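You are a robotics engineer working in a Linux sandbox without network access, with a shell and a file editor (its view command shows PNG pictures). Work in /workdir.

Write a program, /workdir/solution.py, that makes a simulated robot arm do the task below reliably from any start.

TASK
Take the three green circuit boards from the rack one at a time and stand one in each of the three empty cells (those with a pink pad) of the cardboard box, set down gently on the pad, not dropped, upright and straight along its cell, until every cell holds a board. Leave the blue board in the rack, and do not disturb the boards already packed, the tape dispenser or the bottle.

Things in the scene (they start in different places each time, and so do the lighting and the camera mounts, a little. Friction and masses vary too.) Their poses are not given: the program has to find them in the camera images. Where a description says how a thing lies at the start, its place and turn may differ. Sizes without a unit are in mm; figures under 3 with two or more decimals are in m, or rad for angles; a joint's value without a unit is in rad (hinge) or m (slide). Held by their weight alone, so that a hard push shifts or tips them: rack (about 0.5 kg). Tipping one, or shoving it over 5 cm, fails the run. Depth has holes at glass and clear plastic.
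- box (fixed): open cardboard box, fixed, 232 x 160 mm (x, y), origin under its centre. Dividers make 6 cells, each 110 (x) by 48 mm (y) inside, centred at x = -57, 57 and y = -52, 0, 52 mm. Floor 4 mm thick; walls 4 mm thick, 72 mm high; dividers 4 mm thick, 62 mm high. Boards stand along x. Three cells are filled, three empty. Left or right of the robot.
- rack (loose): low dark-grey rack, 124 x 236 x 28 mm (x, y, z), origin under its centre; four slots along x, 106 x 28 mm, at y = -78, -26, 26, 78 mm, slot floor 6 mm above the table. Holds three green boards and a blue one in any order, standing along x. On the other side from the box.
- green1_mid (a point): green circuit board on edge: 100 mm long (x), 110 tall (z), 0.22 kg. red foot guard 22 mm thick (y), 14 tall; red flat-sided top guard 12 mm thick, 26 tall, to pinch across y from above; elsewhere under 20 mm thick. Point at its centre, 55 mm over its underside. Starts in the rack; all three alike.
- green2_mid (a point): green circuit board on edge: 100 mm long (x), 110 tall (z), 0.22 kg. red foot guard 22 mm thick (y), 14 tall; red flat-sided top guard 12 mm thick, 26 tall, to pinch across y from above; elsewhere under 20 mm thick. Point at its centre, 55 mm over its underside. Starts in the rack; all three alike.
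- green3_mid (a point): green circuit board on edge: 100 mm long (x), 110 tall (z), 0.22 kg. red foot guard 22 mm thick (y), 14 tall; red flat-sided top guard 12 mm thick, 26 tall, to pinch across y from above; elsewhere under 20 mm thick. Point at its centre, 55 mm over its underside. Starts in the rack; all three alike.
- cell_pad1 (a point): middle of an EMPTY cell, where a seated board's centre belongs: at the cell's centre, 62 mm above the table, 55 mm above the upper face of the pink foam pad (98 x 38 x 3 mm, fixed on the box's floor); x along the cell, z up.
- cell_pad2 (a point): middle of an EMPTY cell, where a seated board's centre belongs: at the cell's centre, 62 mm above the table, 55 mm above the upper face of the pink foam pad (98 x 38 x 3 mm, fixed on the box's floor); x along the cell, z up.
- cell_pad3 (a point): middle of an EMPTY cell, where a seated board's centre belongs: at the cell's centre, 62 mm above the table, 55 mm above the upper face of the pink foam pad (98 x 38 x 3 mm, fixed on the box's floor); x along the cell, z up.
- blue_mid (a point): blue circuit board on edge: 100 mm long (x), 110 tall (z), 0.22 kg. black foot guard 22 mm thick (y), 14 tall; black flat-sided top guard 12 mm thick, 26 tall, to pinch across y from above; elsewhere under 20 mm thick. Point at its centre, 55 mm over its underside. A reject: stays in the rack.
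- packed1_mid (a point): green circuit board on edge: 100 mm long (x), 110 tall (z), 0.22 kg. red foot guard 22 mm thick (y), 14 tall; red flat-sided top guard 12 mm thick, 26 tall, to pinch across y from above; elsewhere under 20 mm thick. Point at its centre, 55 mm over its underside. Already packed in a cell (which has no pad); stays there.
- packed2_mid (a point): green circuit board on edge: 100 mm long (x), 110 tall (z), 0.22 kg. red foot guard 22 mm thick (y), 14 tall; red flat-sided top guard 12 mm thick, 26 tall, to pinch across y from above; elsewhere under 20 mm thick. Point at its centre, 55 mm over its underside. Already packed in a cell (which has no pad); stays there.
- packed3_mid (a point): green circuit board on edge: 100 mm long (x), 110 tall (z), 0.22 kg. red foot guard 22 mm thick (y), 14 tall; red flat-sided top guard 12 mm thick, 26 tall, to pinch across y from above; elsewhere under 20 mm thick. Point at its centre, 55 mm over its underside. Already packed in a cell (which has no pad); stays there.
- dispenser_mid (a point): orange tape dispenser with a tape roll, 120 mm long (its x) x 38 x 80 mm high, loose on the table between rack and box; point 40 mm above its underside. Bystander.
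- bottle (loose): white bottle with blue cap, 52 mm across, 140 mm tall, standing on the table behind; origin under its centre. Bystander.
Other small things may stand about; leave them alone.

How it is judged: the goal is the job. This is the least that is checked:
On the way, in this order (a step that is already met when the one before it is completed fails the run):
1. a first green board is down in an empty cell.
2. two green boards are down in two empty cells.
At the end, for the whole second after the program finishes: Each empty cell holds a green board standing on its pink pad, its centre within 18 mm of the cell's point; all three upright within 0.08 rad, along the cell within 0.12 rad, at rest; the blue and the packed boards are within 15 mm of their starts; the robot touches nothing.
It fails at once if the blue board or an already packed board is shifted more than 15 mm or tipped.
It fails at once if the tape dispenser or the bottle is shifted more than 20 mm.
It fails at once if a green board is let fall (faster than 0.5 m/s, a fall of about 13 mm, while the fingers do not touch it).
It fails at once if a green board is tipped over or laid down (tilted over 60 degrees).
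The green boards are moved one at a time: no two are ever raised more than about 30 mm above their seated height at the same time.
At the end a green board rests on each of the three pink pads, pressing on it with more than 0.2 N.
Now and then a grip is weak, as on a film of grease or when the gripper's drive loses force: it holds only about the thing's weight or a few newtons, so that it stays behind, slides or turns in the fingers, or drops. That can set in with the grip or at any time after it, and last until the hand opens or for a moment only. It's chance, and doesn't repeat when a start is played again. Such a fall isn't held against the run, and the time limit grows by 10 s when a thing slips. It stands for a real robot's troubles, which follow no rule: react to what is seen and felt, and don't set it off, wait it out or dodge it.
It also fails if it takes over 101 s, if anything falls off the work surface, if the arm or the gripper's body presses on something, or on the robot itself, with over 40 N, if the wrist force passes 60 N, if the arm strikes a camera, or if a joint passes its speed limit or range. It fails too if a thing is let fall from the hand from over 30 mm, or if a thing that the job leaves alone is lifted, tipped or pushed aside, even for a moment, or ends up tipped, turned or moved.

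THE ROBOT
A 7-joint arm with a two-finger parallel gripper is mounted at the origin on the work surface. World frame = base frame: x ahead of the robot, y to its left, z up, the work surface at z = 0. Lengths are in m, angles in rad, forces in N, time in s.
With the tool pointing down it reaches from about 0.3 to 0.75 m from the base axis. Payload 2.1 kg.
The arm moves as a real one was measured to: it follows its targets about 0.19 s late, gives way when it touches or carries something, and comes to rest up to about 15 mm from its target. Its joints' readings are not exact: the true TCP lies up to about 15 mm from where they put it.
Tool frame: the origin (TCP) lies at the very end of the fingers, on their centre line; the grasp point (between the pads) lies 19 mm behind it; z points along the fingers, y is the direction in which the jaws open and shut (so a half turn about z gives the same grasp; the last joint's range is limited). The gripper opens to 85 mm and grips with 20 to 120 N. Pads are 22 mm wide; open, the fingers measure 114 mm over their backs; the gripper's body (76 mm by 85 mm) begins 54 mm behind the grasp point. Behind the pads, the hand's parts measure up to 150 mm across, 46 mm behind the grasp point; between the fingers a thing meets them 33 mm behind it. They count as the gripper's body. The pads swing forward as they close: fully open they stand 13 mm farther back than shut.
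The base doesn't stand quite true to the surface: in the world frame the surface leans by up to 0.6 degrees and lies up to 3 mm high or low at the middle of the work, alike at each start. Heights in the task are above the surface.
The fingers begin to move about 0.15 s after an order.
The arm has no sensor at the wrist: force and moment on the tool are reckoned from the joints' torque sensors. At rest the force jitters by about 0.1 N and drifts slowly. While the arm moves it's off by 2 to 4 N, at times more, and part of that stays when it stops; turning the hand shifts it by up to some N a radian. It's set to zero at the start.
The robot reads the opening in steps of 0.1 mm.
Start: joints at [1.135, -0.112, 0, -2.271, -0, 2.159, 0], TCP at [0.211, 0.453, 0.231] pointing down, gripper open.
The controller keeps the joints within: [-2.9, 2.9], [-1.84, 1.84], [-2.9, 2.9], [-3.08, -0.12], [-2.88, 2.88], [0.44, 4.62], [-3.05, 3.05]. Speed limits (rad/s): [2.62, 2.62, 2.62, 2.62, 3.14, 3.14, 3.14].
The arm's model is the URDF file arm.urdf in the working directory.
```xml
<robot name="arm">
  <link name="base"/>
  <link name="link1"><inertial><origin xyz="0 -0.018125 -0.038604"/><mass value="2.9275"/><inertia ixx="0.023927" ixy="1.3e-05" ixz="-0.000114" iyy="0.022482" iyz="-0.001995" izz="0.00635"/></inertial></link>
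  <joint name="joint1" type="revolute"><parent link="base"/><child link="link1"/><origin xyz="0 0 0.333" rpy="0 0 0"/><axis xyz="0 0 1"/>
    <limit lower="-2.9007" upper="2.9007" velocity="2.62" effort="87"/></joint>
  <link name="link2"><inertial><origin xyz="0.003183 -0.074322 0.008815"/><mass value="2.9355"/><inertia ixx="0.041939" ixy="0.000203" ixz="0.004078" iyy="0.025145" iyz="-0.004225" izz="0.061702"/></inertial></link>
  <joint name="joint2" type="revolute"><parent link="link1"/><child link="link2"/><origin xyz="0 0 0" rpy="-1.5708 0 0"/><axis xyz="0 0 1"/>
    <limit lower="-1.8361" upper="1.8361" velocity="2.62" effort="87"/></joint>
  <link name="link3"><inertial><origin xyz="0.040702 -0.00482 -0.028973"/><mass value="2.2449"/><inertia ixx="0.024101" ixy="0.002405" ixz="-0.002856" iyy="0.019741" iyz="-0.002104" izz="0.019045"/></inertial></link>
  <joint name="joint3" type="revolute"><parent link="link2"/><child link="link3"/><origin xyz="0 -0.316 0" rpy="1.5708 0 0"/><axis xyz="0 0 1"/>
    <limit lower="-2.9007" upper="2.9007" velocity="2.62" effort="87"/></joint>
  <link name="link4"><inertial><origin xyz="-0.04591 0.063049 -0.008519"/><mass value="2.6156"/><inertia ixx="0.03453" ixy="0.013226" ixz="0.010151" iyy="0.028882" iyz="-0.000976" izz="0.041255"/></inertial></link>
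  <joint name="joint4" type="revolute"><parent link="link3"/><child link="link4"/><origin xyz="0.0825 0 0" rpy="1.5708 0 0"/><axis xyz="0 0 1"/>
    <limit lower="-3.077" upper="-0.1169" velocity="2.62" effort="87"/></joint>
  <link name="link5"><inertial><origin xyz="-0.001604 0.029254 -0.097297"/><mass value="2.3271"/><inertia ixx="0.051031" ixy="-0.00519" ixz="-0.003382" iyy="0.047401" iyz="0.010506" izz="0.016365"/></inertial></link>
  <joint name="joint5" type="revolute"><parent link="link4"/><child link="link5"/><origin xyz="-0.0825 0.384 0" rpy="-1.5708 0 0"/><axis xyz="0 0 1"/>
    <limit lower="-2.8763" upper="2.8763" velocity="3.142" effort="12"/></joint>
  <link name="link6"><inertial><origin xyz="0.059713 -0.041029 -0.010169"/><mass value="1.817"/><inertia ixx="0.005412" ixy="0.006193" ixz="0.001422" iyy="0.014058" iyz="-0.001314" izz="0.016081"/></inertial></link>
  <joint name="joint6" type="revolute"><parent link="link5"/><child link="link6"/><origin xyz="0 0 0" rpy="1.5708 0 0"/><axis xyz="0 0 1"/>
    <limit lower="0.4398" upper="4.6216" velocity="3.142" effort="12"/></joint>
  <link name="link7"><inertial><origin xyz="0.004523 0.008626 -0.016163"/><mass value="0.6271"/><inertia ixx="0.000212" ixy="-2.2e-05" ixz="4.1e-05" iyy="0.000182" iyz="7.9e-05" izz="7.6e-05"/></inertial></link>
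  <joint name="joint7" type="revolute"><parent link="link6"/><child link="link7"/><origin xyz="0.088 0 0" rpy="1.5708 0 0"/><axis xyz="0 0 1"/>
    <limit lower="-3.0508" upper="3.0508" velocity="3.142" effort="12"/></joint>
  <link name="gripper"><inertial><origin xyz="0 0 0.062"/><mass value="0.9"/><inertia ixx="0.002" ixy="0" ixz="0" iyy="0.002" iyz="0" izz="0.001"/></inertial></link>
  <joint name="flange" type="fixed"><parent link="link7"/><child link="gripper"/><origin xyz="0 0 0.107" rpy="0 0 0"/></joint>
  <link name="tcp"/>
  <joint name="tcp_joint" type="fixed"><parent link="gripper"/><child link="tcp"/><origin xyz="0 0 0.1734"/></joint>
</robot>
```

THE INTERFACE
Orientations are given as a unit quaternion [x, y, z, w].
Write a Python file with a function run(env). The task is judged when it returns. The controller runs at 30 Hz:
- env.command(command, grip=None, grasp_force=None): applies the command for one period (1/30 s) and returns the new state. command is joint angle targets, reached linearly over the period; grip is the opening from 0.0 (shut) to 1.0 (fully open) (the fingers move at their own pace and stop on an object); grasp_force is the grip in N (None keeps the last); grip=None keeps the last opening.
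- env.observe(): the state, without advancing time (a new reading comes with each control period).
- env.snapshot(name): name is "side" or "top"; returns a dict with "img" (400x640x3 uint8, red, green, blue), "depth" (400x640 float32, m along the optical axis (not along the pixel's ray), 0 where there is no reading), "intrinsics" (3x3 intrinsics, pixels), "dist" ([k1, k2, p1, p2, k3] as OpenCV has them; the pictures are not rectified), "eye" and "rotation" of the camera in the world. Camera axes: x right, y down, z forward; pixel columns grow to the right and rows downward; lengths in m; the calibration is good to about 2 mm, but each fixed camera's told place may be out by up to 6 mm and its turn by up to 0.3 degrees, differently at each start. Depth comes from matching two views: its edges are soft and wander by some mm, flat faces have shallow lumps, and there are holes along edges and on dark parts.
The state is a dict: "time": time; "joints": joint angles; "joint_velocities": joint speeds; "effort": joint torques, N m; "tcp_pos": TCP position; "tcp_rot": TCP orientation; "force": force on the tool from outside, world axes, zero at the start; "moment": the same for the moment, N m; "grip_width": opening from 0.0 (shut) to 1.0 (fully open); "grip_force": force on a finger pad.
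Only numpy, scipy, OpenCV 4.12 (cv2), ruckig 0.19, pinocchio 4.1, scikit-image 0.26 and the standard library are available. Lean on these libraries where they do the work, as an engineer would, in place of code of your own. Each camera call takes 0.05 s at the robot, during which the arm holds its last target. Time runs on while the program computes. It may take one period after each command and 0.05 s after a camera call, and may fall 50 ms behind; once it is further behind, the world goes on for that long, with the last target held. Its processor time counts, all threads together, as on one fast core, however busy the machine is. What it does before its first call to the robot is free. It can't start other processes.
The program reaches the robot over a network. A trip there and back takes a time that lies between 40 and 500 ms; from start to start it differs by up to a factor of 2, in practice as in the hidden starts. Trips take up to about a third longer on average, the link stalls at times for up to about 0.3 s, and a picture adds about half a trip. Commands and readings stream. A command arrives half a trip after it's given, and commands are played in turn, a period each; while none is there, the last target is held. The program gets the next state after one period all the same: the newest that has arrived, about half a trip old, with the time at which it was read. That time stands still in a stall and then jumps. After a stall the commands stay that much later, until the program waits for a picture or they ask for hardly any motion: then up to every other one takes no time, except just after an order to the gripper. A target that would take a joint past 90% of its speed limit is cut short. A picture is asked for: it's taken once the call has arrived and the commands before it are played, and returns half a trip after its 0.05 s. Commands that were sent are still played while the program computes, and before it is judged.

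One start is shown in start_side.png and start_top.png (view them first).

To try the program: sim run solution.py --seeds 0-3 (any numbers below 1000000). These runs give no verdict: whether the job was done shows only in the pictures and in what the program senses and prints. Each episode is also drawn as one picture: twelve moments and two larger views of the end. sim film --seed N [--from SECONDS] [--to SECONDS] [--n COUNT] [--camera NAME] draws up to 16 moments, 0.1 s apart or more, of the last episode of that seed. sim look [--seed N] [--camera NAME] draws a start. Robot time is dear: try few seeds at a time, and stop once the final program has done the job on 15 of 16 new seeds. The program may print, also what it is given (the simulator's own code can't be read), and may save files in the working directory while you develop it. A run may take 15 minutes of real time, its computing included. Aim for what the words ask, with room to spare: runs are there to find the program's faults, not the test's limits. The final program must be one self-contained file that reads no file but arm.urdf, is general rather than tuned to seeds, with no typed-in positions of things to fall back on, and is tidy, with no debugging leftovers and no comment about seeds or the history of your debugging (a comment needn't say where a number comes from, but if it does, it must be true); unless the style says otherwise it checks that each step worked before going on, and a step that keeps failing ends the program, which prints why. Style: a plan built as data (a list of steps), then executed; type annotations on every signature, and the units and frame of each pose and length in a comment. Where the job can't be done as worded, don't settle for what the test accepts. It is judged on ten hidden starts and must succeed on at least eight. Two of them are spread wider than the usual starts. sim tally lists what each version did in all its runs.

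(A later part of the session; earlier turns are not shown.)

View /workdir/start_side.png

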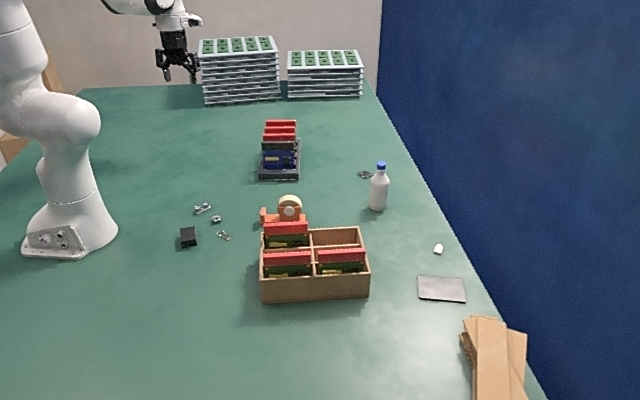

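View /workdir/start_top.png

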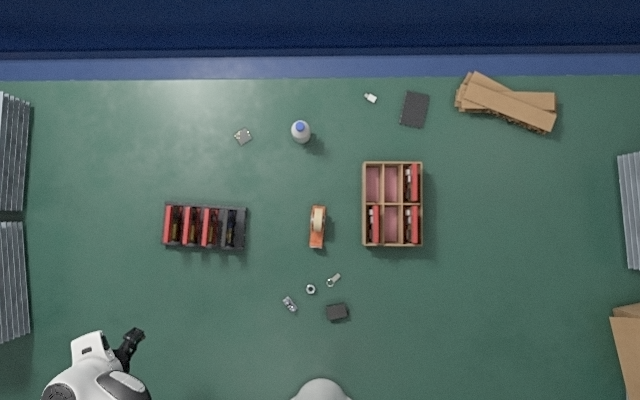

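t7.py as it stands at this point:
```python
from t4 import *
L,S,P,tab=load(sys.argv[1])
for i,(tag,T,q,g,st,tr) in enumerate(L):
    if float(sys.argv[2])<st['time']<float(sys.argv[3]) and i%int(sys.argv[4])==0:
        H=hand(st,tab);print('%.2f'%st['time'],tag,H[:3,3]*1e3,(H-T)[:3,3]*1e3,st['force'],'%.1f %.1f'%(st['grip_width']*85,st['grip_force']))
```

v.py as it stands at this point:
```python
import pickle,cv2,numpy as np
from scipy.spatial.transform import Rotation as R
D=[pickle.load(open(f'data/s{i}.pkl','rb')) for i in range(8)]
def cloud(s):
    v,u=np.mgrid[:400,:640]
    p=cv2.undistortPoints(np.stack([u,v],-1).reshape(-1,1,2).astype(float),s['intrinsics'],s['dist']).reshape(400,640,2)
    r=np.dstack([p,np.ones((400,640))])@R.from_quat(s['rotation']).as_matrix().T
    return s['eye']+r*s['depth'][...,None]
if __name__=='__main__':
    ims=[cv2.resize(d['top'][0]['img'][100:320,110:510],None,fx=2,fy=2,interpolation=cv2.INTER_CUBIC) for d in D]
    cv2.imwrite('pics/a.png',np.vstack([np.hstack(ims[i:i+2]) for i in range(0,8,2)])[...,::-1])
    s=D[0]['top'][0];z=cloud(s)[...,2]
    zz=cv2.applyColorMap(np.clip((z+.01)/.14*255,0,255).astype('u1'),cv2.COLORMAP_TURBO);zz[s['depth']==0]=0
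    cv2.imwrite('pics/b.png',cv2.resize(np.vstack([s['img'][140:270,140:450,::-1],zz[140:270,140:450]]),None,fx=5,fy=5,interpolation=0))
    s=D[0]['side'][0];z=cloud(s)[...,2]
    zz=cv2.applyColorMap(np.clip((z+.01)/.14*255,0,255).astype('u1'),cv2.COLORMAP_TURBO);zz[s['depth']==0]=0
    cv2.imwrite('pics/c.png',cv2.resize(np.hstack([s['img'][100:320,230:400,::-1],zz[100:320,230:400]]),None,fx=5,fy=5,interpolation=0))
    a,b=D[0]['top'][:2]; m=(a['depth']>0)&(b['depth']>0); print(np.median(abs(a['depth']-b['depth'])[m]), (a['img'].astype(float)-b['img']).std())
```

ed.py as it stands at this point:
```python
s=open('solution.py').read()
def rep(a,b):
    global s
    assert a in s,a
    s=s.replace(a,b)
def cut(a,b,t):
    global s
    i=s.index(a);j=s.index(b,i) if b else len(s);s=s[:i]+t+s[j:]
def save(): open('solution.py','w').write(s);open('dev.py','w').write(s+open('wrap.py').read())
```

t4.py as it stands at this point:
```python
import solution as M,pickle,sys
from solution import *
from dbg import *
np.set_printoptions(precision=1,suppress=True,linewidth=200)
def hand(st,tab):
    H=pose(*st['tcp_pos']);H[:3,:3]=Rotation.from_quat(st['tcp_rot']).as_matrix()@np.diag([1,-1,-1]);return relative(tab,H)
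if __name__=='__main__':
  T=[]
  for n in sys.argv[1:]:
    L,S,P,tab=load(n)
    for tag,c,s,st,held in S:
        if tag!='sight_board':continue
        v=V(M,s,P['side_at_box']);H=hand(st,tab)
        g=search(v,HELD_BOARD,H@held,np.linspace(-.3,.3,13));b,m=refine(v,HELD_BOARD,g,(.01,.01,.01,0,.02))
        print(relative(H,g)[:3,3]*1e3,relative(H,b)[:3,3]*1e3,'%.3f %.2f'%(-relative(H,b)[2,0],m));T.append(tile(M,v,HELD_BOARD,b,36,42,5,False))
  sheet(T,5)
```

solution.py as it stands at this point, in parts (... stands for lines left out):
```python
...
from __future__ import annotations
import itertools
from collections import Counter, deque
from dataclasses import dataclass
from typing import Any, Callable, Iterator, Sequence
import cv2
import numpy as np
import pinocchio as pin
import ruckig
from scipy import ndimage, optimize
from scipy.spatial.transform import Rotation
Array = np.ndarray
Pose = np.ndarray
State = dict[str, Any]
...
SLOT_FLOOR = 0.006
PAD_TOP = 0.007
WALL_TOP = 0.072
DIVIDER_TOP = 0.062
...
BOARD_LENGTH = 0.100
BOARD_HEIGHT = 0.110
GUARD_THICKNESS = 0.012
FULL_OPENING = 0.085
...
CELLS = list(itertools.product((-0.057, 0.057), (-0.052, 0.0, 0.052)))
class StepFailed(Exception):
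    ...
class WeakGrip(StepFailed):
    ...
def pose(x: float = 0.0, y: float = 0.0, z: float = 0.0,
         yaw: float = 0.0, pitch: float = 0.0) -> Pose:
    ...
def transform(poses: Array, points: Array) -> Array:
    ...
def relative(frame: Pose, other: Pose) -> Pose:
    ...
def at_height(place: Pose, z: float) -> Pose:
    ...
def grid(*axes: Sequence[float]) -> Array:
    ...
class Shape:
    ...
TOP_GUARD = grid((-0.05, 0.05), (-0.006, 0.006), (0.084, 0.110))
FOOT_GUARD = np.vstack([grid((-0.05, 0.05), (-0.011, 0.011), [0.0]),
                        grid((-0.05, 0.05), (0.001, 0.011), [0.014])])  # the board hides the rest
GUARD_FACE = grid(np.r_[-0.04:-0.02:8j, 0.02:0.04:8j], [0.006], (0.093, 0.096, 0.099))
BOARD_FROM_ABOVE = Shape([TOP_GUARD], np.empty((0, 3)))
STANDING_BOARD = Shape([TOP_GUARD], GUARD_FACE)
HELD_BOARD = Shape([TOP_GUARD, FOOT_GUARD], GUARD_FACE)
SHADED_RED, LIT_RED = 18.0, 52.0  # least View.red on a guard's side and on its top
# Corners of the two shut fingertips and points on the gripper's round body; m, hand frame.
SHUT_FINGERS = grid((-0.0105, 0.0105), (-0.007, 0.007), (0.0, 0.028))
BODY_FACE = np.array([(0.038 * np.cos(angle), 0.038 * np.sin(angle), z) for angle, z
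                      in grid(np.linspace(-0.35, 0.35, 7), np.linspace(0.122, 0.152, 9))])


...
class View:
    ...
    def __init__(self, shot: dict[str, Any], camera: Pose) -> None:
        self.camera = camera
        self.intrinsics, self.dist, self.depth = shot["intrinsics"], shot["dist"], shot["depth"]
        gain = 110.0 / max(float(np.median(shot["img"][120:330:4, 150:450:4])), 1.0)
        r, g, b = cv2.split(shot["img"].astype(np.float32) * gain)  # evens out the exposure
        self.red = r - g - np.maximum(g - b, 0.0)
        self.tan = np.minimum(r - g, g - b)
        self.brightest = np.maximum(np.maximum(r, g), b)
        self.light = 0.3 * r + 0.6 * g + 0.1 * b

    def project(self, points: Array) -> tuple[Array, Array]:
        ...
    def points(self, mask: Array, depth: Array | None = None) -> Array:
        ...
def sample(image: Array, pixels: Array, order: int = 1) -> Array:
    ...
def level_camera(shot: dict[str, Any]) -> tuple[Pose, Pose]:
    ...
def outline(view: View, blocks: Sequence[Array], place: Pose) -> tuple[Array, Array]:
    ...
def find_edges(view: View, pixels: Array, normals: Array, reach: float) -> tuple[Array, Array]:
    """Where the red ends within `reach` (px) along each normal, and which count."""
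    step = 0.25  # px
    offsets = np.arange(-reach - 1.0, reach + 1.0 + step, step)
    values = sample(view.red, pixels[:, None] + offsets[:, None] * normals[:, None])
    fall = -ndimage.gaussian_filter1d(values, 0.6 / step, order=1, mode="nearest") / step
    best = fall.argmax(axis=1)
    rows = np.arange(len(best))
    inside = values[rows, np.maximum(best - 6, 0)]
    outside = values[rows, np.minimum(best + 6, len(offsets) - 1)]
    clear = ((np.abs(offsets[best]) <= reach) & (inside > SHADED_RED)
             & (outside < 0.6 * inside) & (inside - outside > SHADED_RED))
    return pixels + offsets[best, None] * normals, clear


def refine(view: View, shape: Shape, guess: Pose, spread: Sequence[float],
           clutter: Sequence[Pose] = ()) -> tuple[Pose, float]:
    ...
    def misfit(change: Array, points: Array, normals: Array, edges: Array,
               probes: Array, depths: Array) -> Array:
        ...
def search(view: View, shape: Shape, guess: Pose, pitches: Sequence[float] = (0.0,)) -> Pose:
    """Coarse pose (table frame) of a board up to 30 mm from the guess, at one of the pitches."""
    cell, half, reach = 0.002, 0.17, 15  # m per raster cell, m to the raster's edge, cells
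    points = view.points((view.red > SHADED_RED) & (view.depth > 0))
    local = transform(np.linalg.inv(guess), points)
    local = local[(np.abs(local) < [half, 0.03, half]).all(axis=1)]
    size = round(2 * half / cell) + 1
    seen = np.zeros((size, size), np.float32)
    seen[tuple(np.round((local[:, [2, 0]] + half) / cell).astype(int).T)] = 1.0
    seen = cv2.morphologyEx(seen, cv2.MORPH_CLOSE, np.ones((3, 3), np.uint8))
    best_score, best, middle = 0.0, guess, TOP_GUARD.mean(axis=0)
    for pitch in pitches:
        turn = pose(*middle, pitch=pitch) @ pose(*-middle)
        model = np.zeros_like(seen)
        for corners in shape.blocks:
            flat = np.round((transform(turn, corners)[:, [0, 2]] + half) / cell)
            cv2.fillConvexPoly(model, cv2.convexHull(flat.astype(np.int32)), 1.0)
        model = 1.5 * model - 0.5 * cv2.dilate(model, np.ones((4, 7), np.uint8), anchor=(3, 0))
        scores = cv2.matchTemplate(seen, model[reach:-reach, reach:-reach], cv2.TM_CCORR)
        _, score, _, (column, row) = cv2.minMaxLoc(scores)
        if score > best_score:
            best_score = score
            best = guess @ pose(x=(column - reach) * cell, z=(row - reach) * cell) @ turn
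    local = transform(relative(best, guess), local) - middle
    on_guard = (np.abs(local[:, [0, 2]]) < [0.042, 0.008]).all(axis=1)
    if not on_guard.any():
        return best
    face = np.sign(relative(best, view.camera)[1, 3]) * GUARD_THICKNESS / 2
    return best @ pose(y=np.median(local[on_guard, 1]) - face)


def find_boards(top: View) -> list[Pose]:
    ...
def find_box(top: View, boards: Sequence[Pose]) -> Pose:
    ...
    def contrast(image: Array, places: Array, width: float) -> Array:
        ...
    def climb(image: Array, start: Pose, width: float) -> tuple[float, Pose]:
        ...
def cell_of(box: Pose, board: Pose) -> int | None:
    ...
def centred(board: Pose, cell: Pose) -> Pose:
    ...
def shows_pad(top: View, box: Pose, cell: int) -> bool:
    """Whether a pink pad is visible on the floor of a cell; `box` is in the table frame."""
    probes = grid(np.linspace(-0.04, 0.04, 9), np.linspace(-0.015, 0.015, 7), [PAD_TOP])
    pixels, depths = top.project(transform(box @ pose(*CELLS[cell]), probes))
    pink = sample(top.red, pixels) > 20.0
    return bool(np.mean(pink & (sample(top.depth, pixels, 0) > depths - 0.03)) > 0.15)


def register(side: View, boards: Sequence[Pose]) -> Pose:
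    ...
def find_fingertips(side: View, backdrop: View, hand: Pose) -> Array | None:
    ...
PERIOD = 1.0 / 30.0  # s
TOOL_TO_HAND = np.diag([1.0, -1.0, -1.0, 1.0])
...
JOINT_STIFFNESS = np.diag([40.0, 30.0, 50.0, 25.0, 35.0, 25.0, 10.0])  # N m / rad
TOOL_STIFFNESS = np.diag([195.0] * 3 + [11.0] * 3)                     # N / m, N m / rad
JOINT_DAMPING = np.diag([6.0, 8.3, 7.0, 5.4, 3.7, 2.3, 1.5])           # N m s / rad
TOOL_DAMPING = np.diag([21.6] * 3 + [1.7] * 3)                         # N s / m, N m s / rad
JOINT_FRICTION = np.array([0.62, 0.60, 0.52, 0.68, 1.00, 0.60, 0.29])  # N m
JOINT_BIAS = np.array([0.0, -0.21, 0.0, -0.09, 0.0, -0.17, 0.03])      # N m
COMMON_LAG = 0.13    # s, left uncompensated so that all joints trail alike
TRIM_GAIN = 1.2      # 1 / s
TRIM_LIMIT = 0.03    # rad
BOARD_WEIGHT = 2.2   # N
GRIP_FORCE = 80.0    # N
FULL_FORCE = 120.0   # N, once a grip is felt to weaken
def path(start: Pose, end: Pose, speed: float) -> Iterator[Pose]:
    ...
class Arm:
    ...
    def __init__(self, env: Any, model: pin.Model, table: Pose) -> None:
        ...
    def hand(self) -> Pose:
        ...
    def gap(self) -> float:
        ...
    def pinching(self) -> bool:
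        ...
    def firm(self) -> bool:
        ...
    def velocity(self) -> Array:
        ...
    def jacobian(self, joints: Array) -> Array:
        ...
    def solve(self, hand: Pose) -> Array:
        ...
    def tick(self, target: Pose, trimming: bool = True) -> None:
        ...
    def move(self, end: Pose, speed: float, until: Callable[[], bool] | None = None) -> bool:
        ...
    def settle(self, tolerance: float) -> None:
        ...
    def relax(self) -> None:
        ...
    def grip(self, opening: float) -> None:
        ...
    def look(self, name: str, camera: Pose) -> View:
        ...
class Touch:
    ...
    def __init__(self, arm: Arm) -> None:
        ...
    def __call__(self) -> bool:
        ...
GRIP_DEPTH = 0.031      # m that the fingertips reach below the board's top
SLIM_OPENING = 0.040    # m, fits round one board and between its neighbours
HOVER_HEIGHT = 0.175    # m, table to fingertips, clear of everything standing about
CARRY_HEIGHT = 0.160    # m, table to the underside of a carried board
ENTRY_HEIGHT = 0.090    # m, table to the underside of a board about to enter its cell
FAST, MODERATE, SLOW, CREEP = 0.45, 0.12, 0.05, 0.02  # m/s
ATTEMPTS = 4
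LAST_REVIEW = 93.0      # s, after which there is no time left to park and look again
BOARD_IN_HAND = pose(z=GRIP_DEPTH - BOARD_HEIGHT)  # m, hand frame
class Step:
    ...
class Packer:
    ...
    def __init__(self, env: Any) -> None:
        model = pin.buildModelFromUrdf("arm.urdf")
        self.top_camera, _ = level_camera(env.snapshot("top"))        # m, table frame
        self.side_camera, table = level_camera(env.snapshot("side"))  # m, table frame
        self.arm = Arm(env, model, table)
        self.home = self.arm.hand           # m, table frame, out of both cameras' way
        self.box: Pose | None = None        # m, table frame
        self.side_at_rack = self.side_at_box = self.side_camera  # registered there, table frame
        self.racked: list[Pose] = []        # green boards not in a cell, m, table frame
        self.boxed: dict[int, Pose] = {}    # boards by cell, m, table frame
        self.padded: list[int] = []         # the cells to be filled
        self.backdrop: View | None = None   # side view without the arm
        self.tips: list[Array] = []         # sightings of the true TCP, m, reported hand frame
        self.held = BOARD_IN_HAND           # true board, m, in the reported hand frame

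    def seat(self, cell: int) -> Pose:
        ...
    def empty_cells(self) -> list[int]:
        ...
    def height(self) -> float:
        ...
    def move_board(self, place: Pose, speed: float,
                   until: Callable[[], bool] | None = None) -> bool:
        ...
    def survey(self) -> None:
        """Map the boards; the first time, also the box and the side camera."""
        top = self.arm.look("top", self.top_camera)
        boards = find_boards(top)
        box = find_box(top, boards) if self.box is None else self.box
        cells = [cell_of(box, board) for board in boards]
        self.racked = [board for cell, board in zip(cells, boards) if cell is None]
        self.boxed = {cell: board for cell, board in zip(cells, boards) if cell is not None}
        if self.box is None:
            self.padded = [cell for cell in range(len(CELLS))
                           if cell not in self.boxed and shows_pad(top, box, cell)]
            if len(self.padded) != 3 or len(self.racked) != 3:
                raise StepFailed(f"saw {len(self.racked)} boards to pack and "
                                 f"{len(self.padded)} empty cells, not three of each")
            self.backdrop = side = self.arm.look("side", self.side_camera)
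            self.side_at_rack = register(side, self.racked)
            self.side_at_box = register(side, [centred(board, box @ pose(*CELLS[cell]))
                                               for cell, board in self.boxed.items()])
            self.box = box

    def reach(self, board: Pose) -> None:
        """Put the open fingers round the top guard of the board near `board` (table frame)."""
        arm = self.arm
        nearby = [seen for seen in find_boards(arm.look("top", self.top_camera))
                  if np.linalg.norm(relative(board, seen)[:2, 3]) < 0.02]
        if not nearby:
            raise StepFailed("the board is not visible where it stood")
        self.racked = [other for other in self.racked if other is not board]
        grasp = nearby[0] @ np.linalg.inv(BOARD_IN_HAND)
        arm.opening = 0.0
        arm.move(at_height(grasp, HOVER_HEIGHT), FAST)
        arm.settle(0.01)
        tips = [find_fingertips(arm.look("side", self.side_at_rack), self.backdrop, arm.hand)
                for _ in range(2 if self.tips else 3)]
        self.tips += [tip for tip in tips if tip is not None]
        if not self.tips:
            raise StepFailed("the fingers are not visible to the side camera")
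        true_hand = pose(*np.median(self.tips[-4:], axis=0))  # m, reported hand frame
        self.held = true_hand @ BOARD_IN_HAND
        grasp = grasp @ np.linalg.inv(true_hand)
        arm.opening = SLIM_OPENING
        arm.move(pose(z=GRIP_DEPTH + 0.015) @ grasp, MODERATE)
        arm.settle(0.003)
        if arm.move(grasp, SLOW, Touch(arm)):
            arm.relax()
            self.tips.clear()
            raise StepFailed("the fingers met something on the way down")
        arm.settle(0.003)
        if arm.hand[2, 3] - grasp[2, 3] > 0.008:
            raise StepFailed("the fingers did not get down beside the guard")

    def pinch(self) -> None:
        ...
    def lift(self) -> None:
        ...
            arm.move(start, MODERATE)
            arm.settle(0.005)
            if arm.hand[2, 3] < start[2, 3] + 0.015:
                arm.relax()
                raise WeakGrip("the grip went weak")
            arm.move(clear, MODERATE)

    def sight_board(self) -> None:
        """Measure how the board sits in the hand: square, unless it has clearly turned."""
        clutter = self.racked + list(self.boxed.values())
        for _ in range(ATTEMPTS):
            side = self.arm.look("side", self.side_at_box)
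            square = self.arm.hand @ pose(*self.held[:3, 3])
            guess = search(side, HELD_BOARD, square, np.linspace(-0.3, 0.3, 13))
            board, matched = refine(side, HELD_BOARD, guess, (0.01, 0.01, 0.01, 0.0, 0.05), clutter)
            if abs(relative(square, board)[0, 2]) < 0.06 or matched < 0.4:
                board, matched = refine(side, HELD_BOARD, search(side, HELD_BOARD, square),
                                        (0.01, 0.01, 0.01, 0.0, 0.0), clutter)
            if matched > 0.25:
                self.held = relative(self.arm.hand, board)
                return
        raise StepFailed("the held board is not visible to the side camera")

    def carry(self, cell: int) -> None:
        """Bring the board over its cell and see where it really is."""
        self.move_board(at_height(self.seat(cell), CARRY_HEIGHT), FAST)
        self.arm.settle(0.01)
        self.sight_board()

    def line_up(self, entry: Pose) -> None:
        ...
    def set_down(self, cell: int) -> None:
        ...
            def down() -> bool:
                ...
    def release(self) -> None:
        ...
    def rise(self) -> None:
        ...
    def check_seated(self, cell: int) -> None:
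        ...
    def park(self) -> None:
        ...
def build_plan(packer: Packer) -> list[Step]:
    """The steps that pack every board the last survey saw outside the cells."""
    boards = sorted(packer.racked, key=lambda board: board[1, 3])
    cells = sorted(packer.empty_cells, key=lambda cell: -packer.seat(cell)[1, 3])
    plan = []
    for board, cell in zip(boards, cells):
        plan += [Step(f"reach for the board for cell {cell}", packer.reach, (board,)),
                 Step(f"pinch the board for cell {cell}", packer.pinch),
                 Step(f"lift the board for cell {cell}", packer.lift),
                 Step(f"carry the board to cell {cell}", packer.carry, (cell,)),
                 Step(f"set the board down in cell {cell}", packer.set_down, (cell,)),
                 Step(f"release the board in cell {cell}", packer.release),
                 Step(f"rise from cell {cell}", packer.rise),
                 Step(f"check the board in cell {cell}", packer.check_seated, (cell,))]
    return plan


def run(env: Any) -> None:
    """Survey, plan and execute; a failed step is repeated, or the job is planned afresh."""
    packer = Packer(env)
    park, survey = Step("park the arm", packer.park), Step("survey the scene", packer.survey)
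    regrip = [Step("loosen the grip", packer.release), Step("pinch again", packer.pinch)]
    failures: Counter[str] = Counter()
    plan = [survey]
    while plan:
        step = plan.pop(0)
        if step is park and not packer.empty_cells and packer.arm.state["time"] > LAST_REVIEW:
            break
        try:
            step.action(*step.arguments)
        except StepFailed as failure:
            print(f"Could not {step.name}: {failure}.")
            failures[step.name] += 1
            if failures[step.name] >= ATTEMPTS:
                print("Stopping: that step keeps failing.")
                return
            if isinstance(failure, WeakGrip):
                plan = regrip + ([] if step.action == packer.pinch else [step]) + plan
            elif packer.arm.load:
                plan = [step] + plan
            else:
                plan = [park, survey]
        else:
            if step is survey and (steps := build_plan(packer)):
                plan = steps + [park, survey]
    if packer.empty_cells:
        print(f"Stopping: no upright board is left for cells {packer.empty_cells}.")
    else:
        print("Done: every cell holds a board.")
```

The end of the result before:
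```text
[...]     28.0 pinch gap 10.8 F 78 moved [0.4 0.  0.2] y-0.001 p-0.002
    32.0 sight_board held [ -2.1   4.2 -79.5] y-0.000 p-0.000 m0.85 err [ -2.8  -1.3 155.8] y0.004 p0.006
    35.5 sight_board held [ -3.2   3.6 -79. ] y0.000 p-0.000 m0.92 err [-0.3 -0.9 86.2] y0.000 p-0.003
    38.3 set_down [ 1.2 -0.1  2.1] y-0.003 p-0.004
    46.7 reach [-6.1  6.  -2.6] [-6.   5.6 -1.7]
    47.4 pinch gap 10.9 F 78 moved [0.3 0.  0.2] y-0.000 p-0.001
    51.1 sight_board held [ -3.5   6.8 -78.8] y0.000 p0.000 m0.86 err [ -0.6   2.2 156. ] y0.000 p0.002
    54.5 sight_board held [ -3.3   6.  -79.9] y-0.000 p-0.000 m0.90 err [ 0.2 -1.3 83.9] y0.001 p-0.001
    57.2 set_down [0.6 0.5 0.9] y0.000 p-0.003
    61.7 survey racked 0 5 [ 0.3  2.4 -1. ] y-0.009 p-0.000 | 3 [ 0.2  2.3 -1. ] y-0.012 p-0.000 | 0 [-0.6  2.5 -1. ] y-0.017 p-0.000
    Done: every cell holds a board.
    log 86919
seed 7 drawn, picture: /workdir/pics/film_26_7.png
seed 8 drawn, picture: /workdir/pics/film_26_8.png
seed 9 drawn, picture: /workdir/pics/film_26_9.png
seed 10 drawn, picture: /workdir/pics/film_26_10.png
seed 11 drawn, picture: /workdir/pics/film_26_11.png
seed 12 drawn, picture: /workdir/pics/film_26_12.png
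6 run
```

```bash
cd /workdir; python t7.py 59155 47.5 50.5 3; sed -i 's/36,42,5,False/36,42,4,True/; s/sheet(T,5)/sheet(T,3)/' t4.py; python t4.py 58827 60372 >/dev/null
```

View /workdir/pics/a.png

View /workdir/pics/film_26_10.png

```text
47.57 pinch [449.6   7.9  86.2] [1.  0.1 0.3] [-0.3 -3.2 -1. ] 15.5 0.0
47.67 pinch [449.6   7.9  86.3] [1.  0.1 0.3] [-0.8 -3.4  0.5] 10.8 78.3
47.74 pinch [449.7   7.9  86.3] [1.  0.1 0.4] [-0.5 -3.3 -0.8] 10.8 78.3
47.86 lift [449.7   7.9  86.3] [-0.  -0.  -0.2] [-0.6 -3.4 -0.4] 10.8 78.3
47.98 lift [449.7   7.9  86.3] [ 0.  -0.  -2.3] [-0.2 -3.3 -0.2] 10.8 78.6
48.06 lift [449.7   7.9  86.3] [-0.  -0.  -6.3] [-0.1 -2.6 -3.1] 11.6 28.1
48.15 lift [449.7   7.9  86.3] [ 0.  -0.  -5.2] [-0.3 -2.8 -3.4] 11.6 22.2
48.26 lift [450.1   7.9  87.3] [ 0.4 -0.  -1.2] [-0.8 -3.1 -3.9] 11.6 21.3
48.38 lift [451.3   8.   90.8] [1.6 0.1 4.4] [-0.2 -2.8 -3.7] 10.0 118.1
48.48 lift [452.1   8.   91.4] [2.4 0.1 5.2] [-0.2 -2.7 -3.9] 10.0 118.1
48.56 lift [451.6   8.   90.4] [1.9 0.1 4.2] [ 0.1 -2.6 -3.5] 10.0 118.2
48.65 lift [451.3   8.   89.8] [1.7 0.1 3.5] [-0.4 -2.6 -0.3] 10.0 119.0
48.77 lift [451.3   8.   89.8] [1.7 0.1 3.5] [-0.9 -2.7  0.6] 10.0 119.0
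48.87 release [451.4   8.   89.8] [0. 0. 0.] [-0.8 -2.4  0.6] 10.0 119.0
48.97 release [451.3   8.   89.8] [-0.  0. -0.] [-0.9 -2.6  1.2] 10.0 119.0
49.08 release [451.3   8.   89.8] [-0.  0. -0.] [-1.  -2.6  1.5] 10.0 119.0
49.17 release [451.3   8.   89.7] [-0.1  0.  -0.1] [ 0.2 -2.6 -0.7] 19.5 0.0
49.27 release [451.3   8.   89.7] [-0.1  0.  -0.1] [ 0.1 -2.7 -1.2] 34.4 0.0
49.37 release [451.3   8.   89.7] [-0.1  0.  -0.1] [ 0.5 -2.6 -0.9] 40.0 0.0
49.47 release [451.3   8.   89.7] [-0.1 -0.  -0.1] [ 0.4 -2.6 -1. ] 40.0 0.0
49.56 pinch [451.3   8.   89.7] [-0. -0. -0.] [ 0.3 -2.7 -1.1] 40.0 0.0
49.67 pinch [451.3   8.   89.7] [-0.  0. -0.] [ 0.3 -2.5 -1. ] 40.0 0.0
49.76 pinch [451.3   8.   89.7] [0. 0. 0.] [ 0.5 -2.8 -1. ] 40.0 0.0
49.87 pinch [451.3   8.   89.7] [-0. -0. -0.] [ 0.5 -2.7 -1.1] 25.5 0.0
49.97 pinch [451.3   8.   89.7] [ 0. -0.  0.] [-5.  -1.9 17.3] 11.0 53.7
50.07 pinch [451.4   8.   89.9] [ 0.1 -0.   0.2] [ 0.  -2.6  0.1] 10.6 78.9
50.14 pinch [451.4   8.   89.9] [ 0.1 -0.   0.2] [ 0.3 -2.6  0.1] 10.6 78.8
50.27 lift [451.4   8.   89.9] [ 0.   0.  -0.1] [ 0.3 -2.7 -0.5] 10.6 78.8
50.37 lift [451.4   8.   89.9] [ 0.   0.  -2.3] [ 0.3 -2.7 -0.5] 10.6 78.8
50.48 lift [451.5   8.   90. ] [ 0.1  0.  -9.1] [ 0.2 -2.9 -2.8] 10.6 78.6
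```

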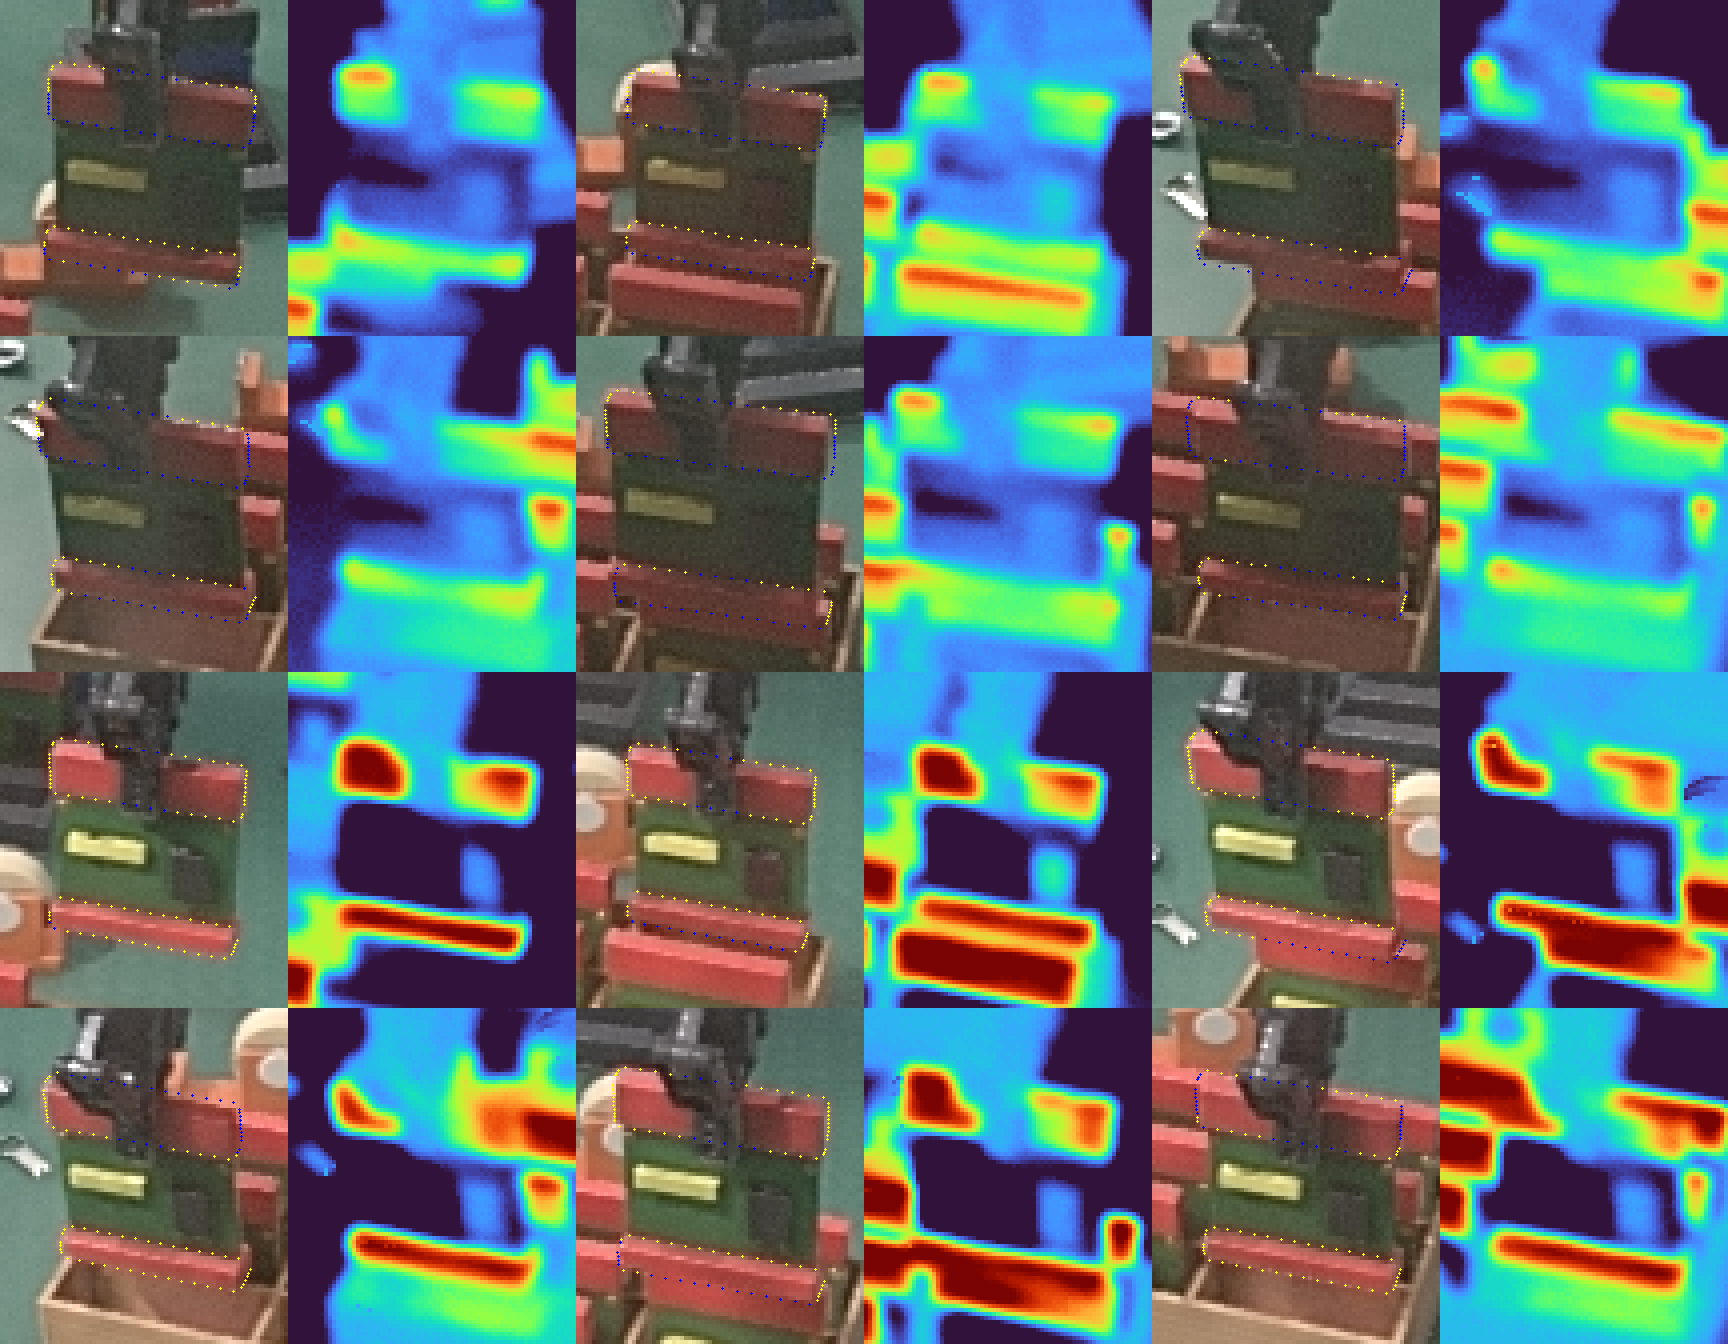

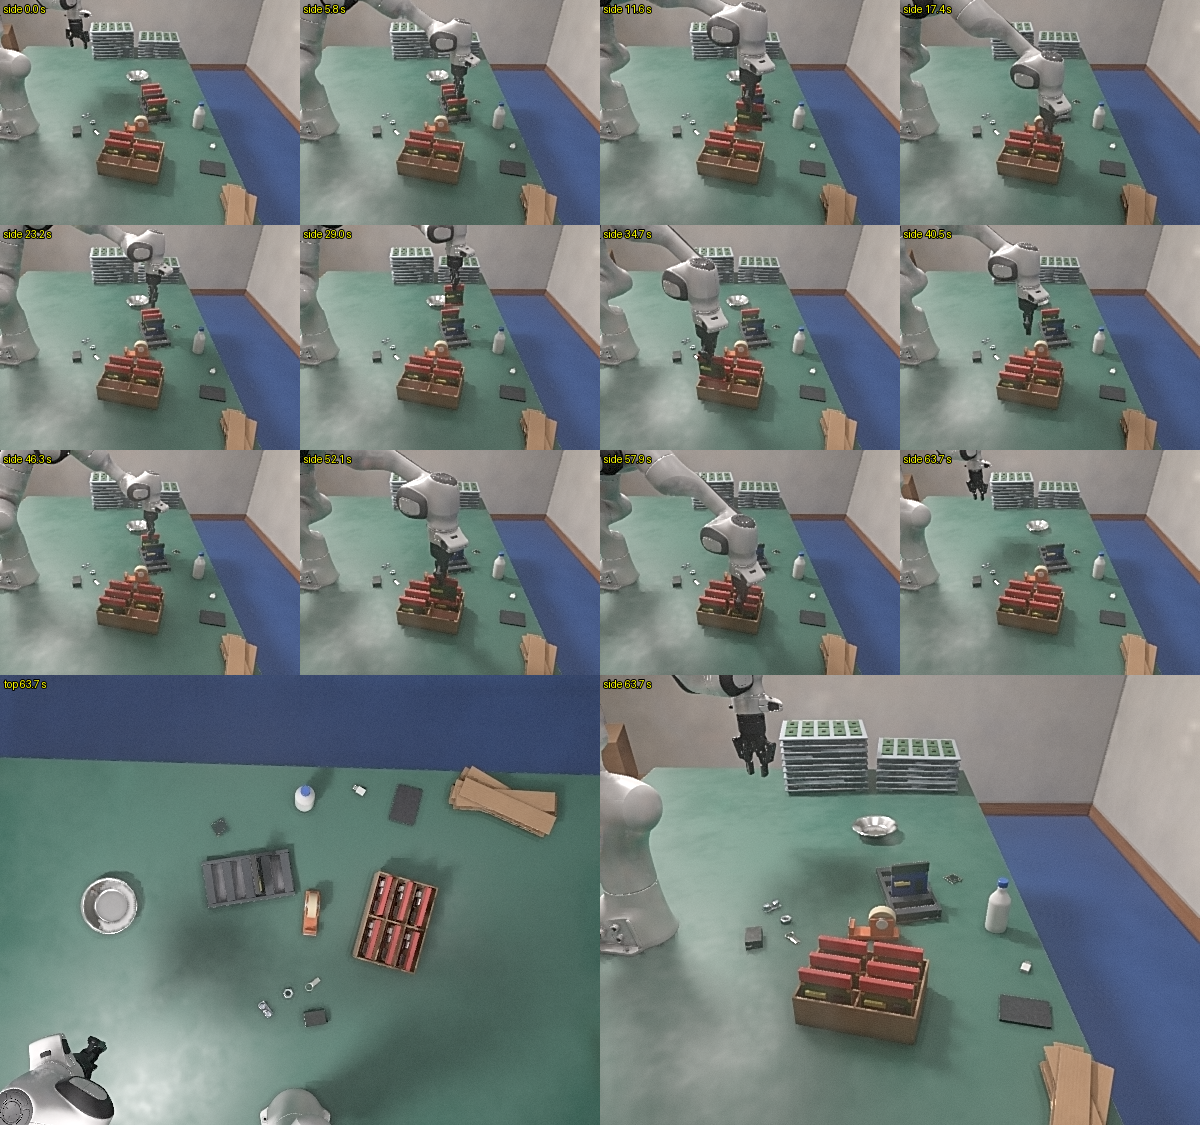

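```bash
cd /workdir; cat > t10.py <<'E'
from t4 import *
from v import D
rng=np.random.default_rng(0)
DEG={'none':lambda i:i,'dark':lambda i:i*.45+rng.normal(0,2,i.shape[:2])[...,None],'bright':lambda i:i*1.6,'haze':lambda i:i*.65+45,'warm':lambda i:i*[1.1,1,.88],'cool':lambda i:i*[.9,1,1.12]}
R=[load(n) for n in(58827,60372,94511,10524,35418)]
for name,f in DEG.items():
    g=lambda s:{**s,'img':np.clip(f(s['img'].astype(float)),0,255).astype('u1')}
    out=[]
    for t,s in [(d['top'][0],d['side'][0]) for d in D]+[(r[1][0][2],r[1][1][2]) for r in R]:
        try:
            top=V(M,g(t));B=find_boards(top);box=find_box(top,B);C=[cell_of(box,b) for b in B];t0=V(M,t);b0=find_box(t0,find_boards(t0))
            e=[abs(register(V(M,g(s)),X)-register(V(M,s),X)).max() for X in([b for b,c in zip(B,C) if (c is None)==k] for k in(0,1))]
            out.append('%d%d/%.1f/%.1f'%(len(B),sum(shows_pad(top,box,c) for c in range(6) if c not in C),abs(box-b0)[:2,3].max()*1e3,max(e)*1e3))
        except StepFailed as e: out.append('FAIL '+str(e)[:12])
    E=[];F=[];no=0
    for L,S,P,tab in R:
        for tag,c,s,st,held in S:
            H=hand(st,tab)
            if tag=='sight_board':
                cl=[b for c,b in P['boxed'].items() if c not in P['padded']]
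                (a,_),(b,m)=[refine(v,HELD_BOARD,search(v,HELD_BOARD,H@held),(.01,.01,.01,0,0),cl) for v in(View(s,P['side_at_box']),View(g(s),P['side_at_box']))];E.append([*relative(a,b)[:3,3]*1e3,100-m*100])
            if tag=='reach' and c=='side':
                a,b=[find_fingertips(View(k(s),P['side_at_rack']),View(k(S[1][2]),P['side_at_rack']),H) for k in(lambda x:x,g)]
                if a is None or b is None:no+=1
                else:F.append((a-b)*1e3)
    print(name,*out,'\n   held',np.abs(E).max(0),'fingers',np.abs(F).max(0),no)
E
OMP_NUM_THREADS=1 python t10.py; python - <<'E'
from ed import *
cut("        gain = 110","        self.red =",'''        # Haze and exposure are evened out: the darkest parts go to 0, the work surface to 110.
        image = shot["img"] - np.percentile(shot["img"][::2, ::2], 0.3).astype(np.float32)
        r, g, b = cv2.split(image * 110.0 / max(float(np.median(image[120:330:4, 150:450:4])), 1.0))
''')
rep("SHADED_RED, LIT_RED = 18.0, 52.0","SHADED_RED, LIT_RED = 12.0, 32.0")
rep("(inside > SHADED_RED)\n","(inside > SHADED_RED / 2)\n")
rep("    local = transform(np.linalg.inv(guess), points)","    local = transform(np.linalg.inv(guess), points[points[:, 2] > WALL_TOP + 0.006])")
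rep("pixels) > 20.0","pixels) > SHADED_RED")
rep('''"""Put the open fingers round the top guard of the board near `board` (table frame)."""''','''"""Bring the open fingers just above the board near `board` (m, table frame)."""''')
cut("        grasp = grasp @ np.linalg.inv(true_hand)","    def pinch",'''        self.grasp = grasp @ np.linalg.inv(true_hand)
        arm.opening = SLIM_OPENING
        arm.move(pose(z=GRIP_DEPTH + 0.015) @ self.grasp, MODERATE)
        arm.settle(0.003)

    def straddle(self) -> None:
        """Lower the open fingers either side of the top guard."""
        arm = self.arm
        blocked = arm.move(self.grasp, SLOW, Touch(arm))
        if not blocked:
            arm.settle(0.003)
        if blocked or arm.hand[2, 3] - self.grasp[2, 3] > 0.008:
            arm.relax()
            self.tips.clear()
            raise StepFailed("the fingers met something on the way down")

''')
rep("        self.held = BOARD_IN_HAND ","        self.grasp = self.home              # reported hand pose to pinch at, m, table frame\n        self.held = BOARD_IN_HAND ")
rep('''                 Step(f"pinch the''','''                 Step(f"straddle the board for cell {cell}", packer.straddle),
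                 Step(f"pinch the''')
rep('''packer.release), Step("pinch again"''','''packer.release), Step("straddle again", packer.straddle),
              Step("pinch again"''')
save()
E
echo; OMP_NUM_THREADS=1 python t10.py
```

```text
none 63/0.0/0.0 63/0.0/0.0 63/0.0/0.0 63/0.0/0.0 63/0.0/0.0 63/0.0/0.0 63/0.0/0.0 63/0.0/0.0 63/0.0/0.0 63/0.0/0.0 63/0.0/0.0 63/0.0/0.0 63/0.0/0.0 
   held [ 0.   0.   0.  68.2] fingers [0. 0. 0.] 0
dark 63/0.0/0.7 63/0.0/0.6 63/0.0/0.2 63/0.0/0.3 63/0.0/0.3 63/0.0/0.4 63/0.0/0.3 63/0.1/0.2 63/0.0/0.3 63/0.1/0.4 63/0.1/0.8 63/0.1/0.2 63/0.0/0.5 
   held [ 0.9  0.6  0.5 68.7] fingers [ 3.1  3.8 30.2] 0
bright FAIL the box was  FAIL the box was  63/0.2/10.9 63/0.0/2.6 44/0.1/14.4 43/0.0/4.0 63/0.0/0.1 63/0.1/1.8 43/0.0/10.7 FAIL no green boa 53/0.0/2.7 43/0.0/7.0 63/0.0/2.6 
   held [ 1.6  1.4  5.5 70.4] fingers [0.9 0.2 0.8] 0
haze 63/0.0/0.4 43/0.0/0.3 63/0.0/0.5 63/0.0/0.4 43/0.0/0.3 63/0.0/0.4 FAIL the side cam 63/0.0/0.2 43/0.2/0.4 63/0.0/0.3 53/0.1/1.3 63/0.0/1.0 63/0.0/0.4 
   held [  1.3  15.5   1.6 100. ] fingers [ 5.4  3.9 32.4] 0
warm 63/0.0/0.5 63/0.1/0.3 63/0.0/0.7 63/0.0/0.4 63/0.0/0.4 63/0.1/0.6 63/0.0/0.7 63/0.0/0.3 63/0.0/0.3 63/0.1/0.4 63/0.0/1.5 63/0.1/1.8 63/0.0/0.4 
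   held [ 0.7  0.6  0.8 72.3] fingers [0.9 1.3 1.7] 0
cool FAIL the box was  62/45.8/0.8 63/11.4/2.7 FAIL the box was  61/53.7/0.8 FAIL the box was  FAIL the box was  FAIL the box was  FAIL the box was  62/41.9/0.8 FAIL the box was  FAIL the side cam FAIL the box was  
   held [ 1.1  1.2  2.4 78.8] fingers [ 3.1  3.6 31.5] 0

none 63/0.0/0.0 63/0.0/0.0 63/0.0/0.0 63/0.0/0.0 63/0.0/0.0 63/0.0/0.0 63/0.0/0.0 63/0.0/0.0 63/0.0/0.0 63/0.0/0.0 63/0.0/0.0 63/0.0/0.0 63/0.0/0.0 
   held [ 0.   0.   0.  55.4] fingers [0. 0. 0.] 0
dark 63/0.0/0.2 63/0.1/0.4 63/0.1/0.3 63/0.0/0.2 63/0.3/0.3 63/0.0/0.3 63/0.1/0.4 63/0.0/0.2 63/0.0/0.2 63/0.1/0.4 63/0.0/0.9 63/0.0/0.1 63/0.0/0.5 
   held [ 0.9  0.6  0.7 53.1] fingers [0.7 1.1 1.6] 0
bright 63/0.2/5.3 63/0.1/0.9 63/0.2/10.9 63/0.1/2.9 63/0.1/2.1 63/0.0/4.3 63/0.0/0.2 63/0.0/2.2 63/0.1/3.3 64/12.6/6.5 63/0.0/2.8 63/0.0/1.6 63/0.1/2.9 
   held [ 1.6  1.4  3.3 53.1] fingers [0.  0.2 3. ] 0
haze 63/0.0/0.7 63/0.1/0.4 63/0.0/0.3 63/0.1/0.4 63/0.0/0.3 63/0.0/0.2 63/0.1/0.2 63/0.0/0.5 63/0.1/0.2 63/0.0/0.4 63/0.0/0.5 63/0.0/0.5 63/0.1/0.4 
   held [ 0.6  0.4  0.4 57.8] fingers [0.1 0.5 3. ] 0
warm 63/0.1/0.5 63/0.0/0.3 63/0.0/0.8 63/0.0/0.3 63/0.0/0.4 63/0.0/0.7 63/0.0/0.6 63/0.0/0.4 63/0.0/0.4 63/0.0/0.4 63/0.0/1.2 63/0.1/1.7 63/0.0/0.3 
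   held [ 0.8  0.4  0.4 54.7] fingers [0.8 0.3 3.8] 0
cool 63/0.1/1.3 62/45.8/1.1 63/11.3/1.1 FAIL the box was  63/0.0/0.8 FAIL the box was  63/13.4/0.7 FAIL the side cam 62/50.0/0.9 63/0.0/0.8 FAIL the box was  FAIL the side cam FAIL the box was  
   held [ 1.3  1.1  1.1 56.9] fingers [0.8 0.8 2. ] 0
```

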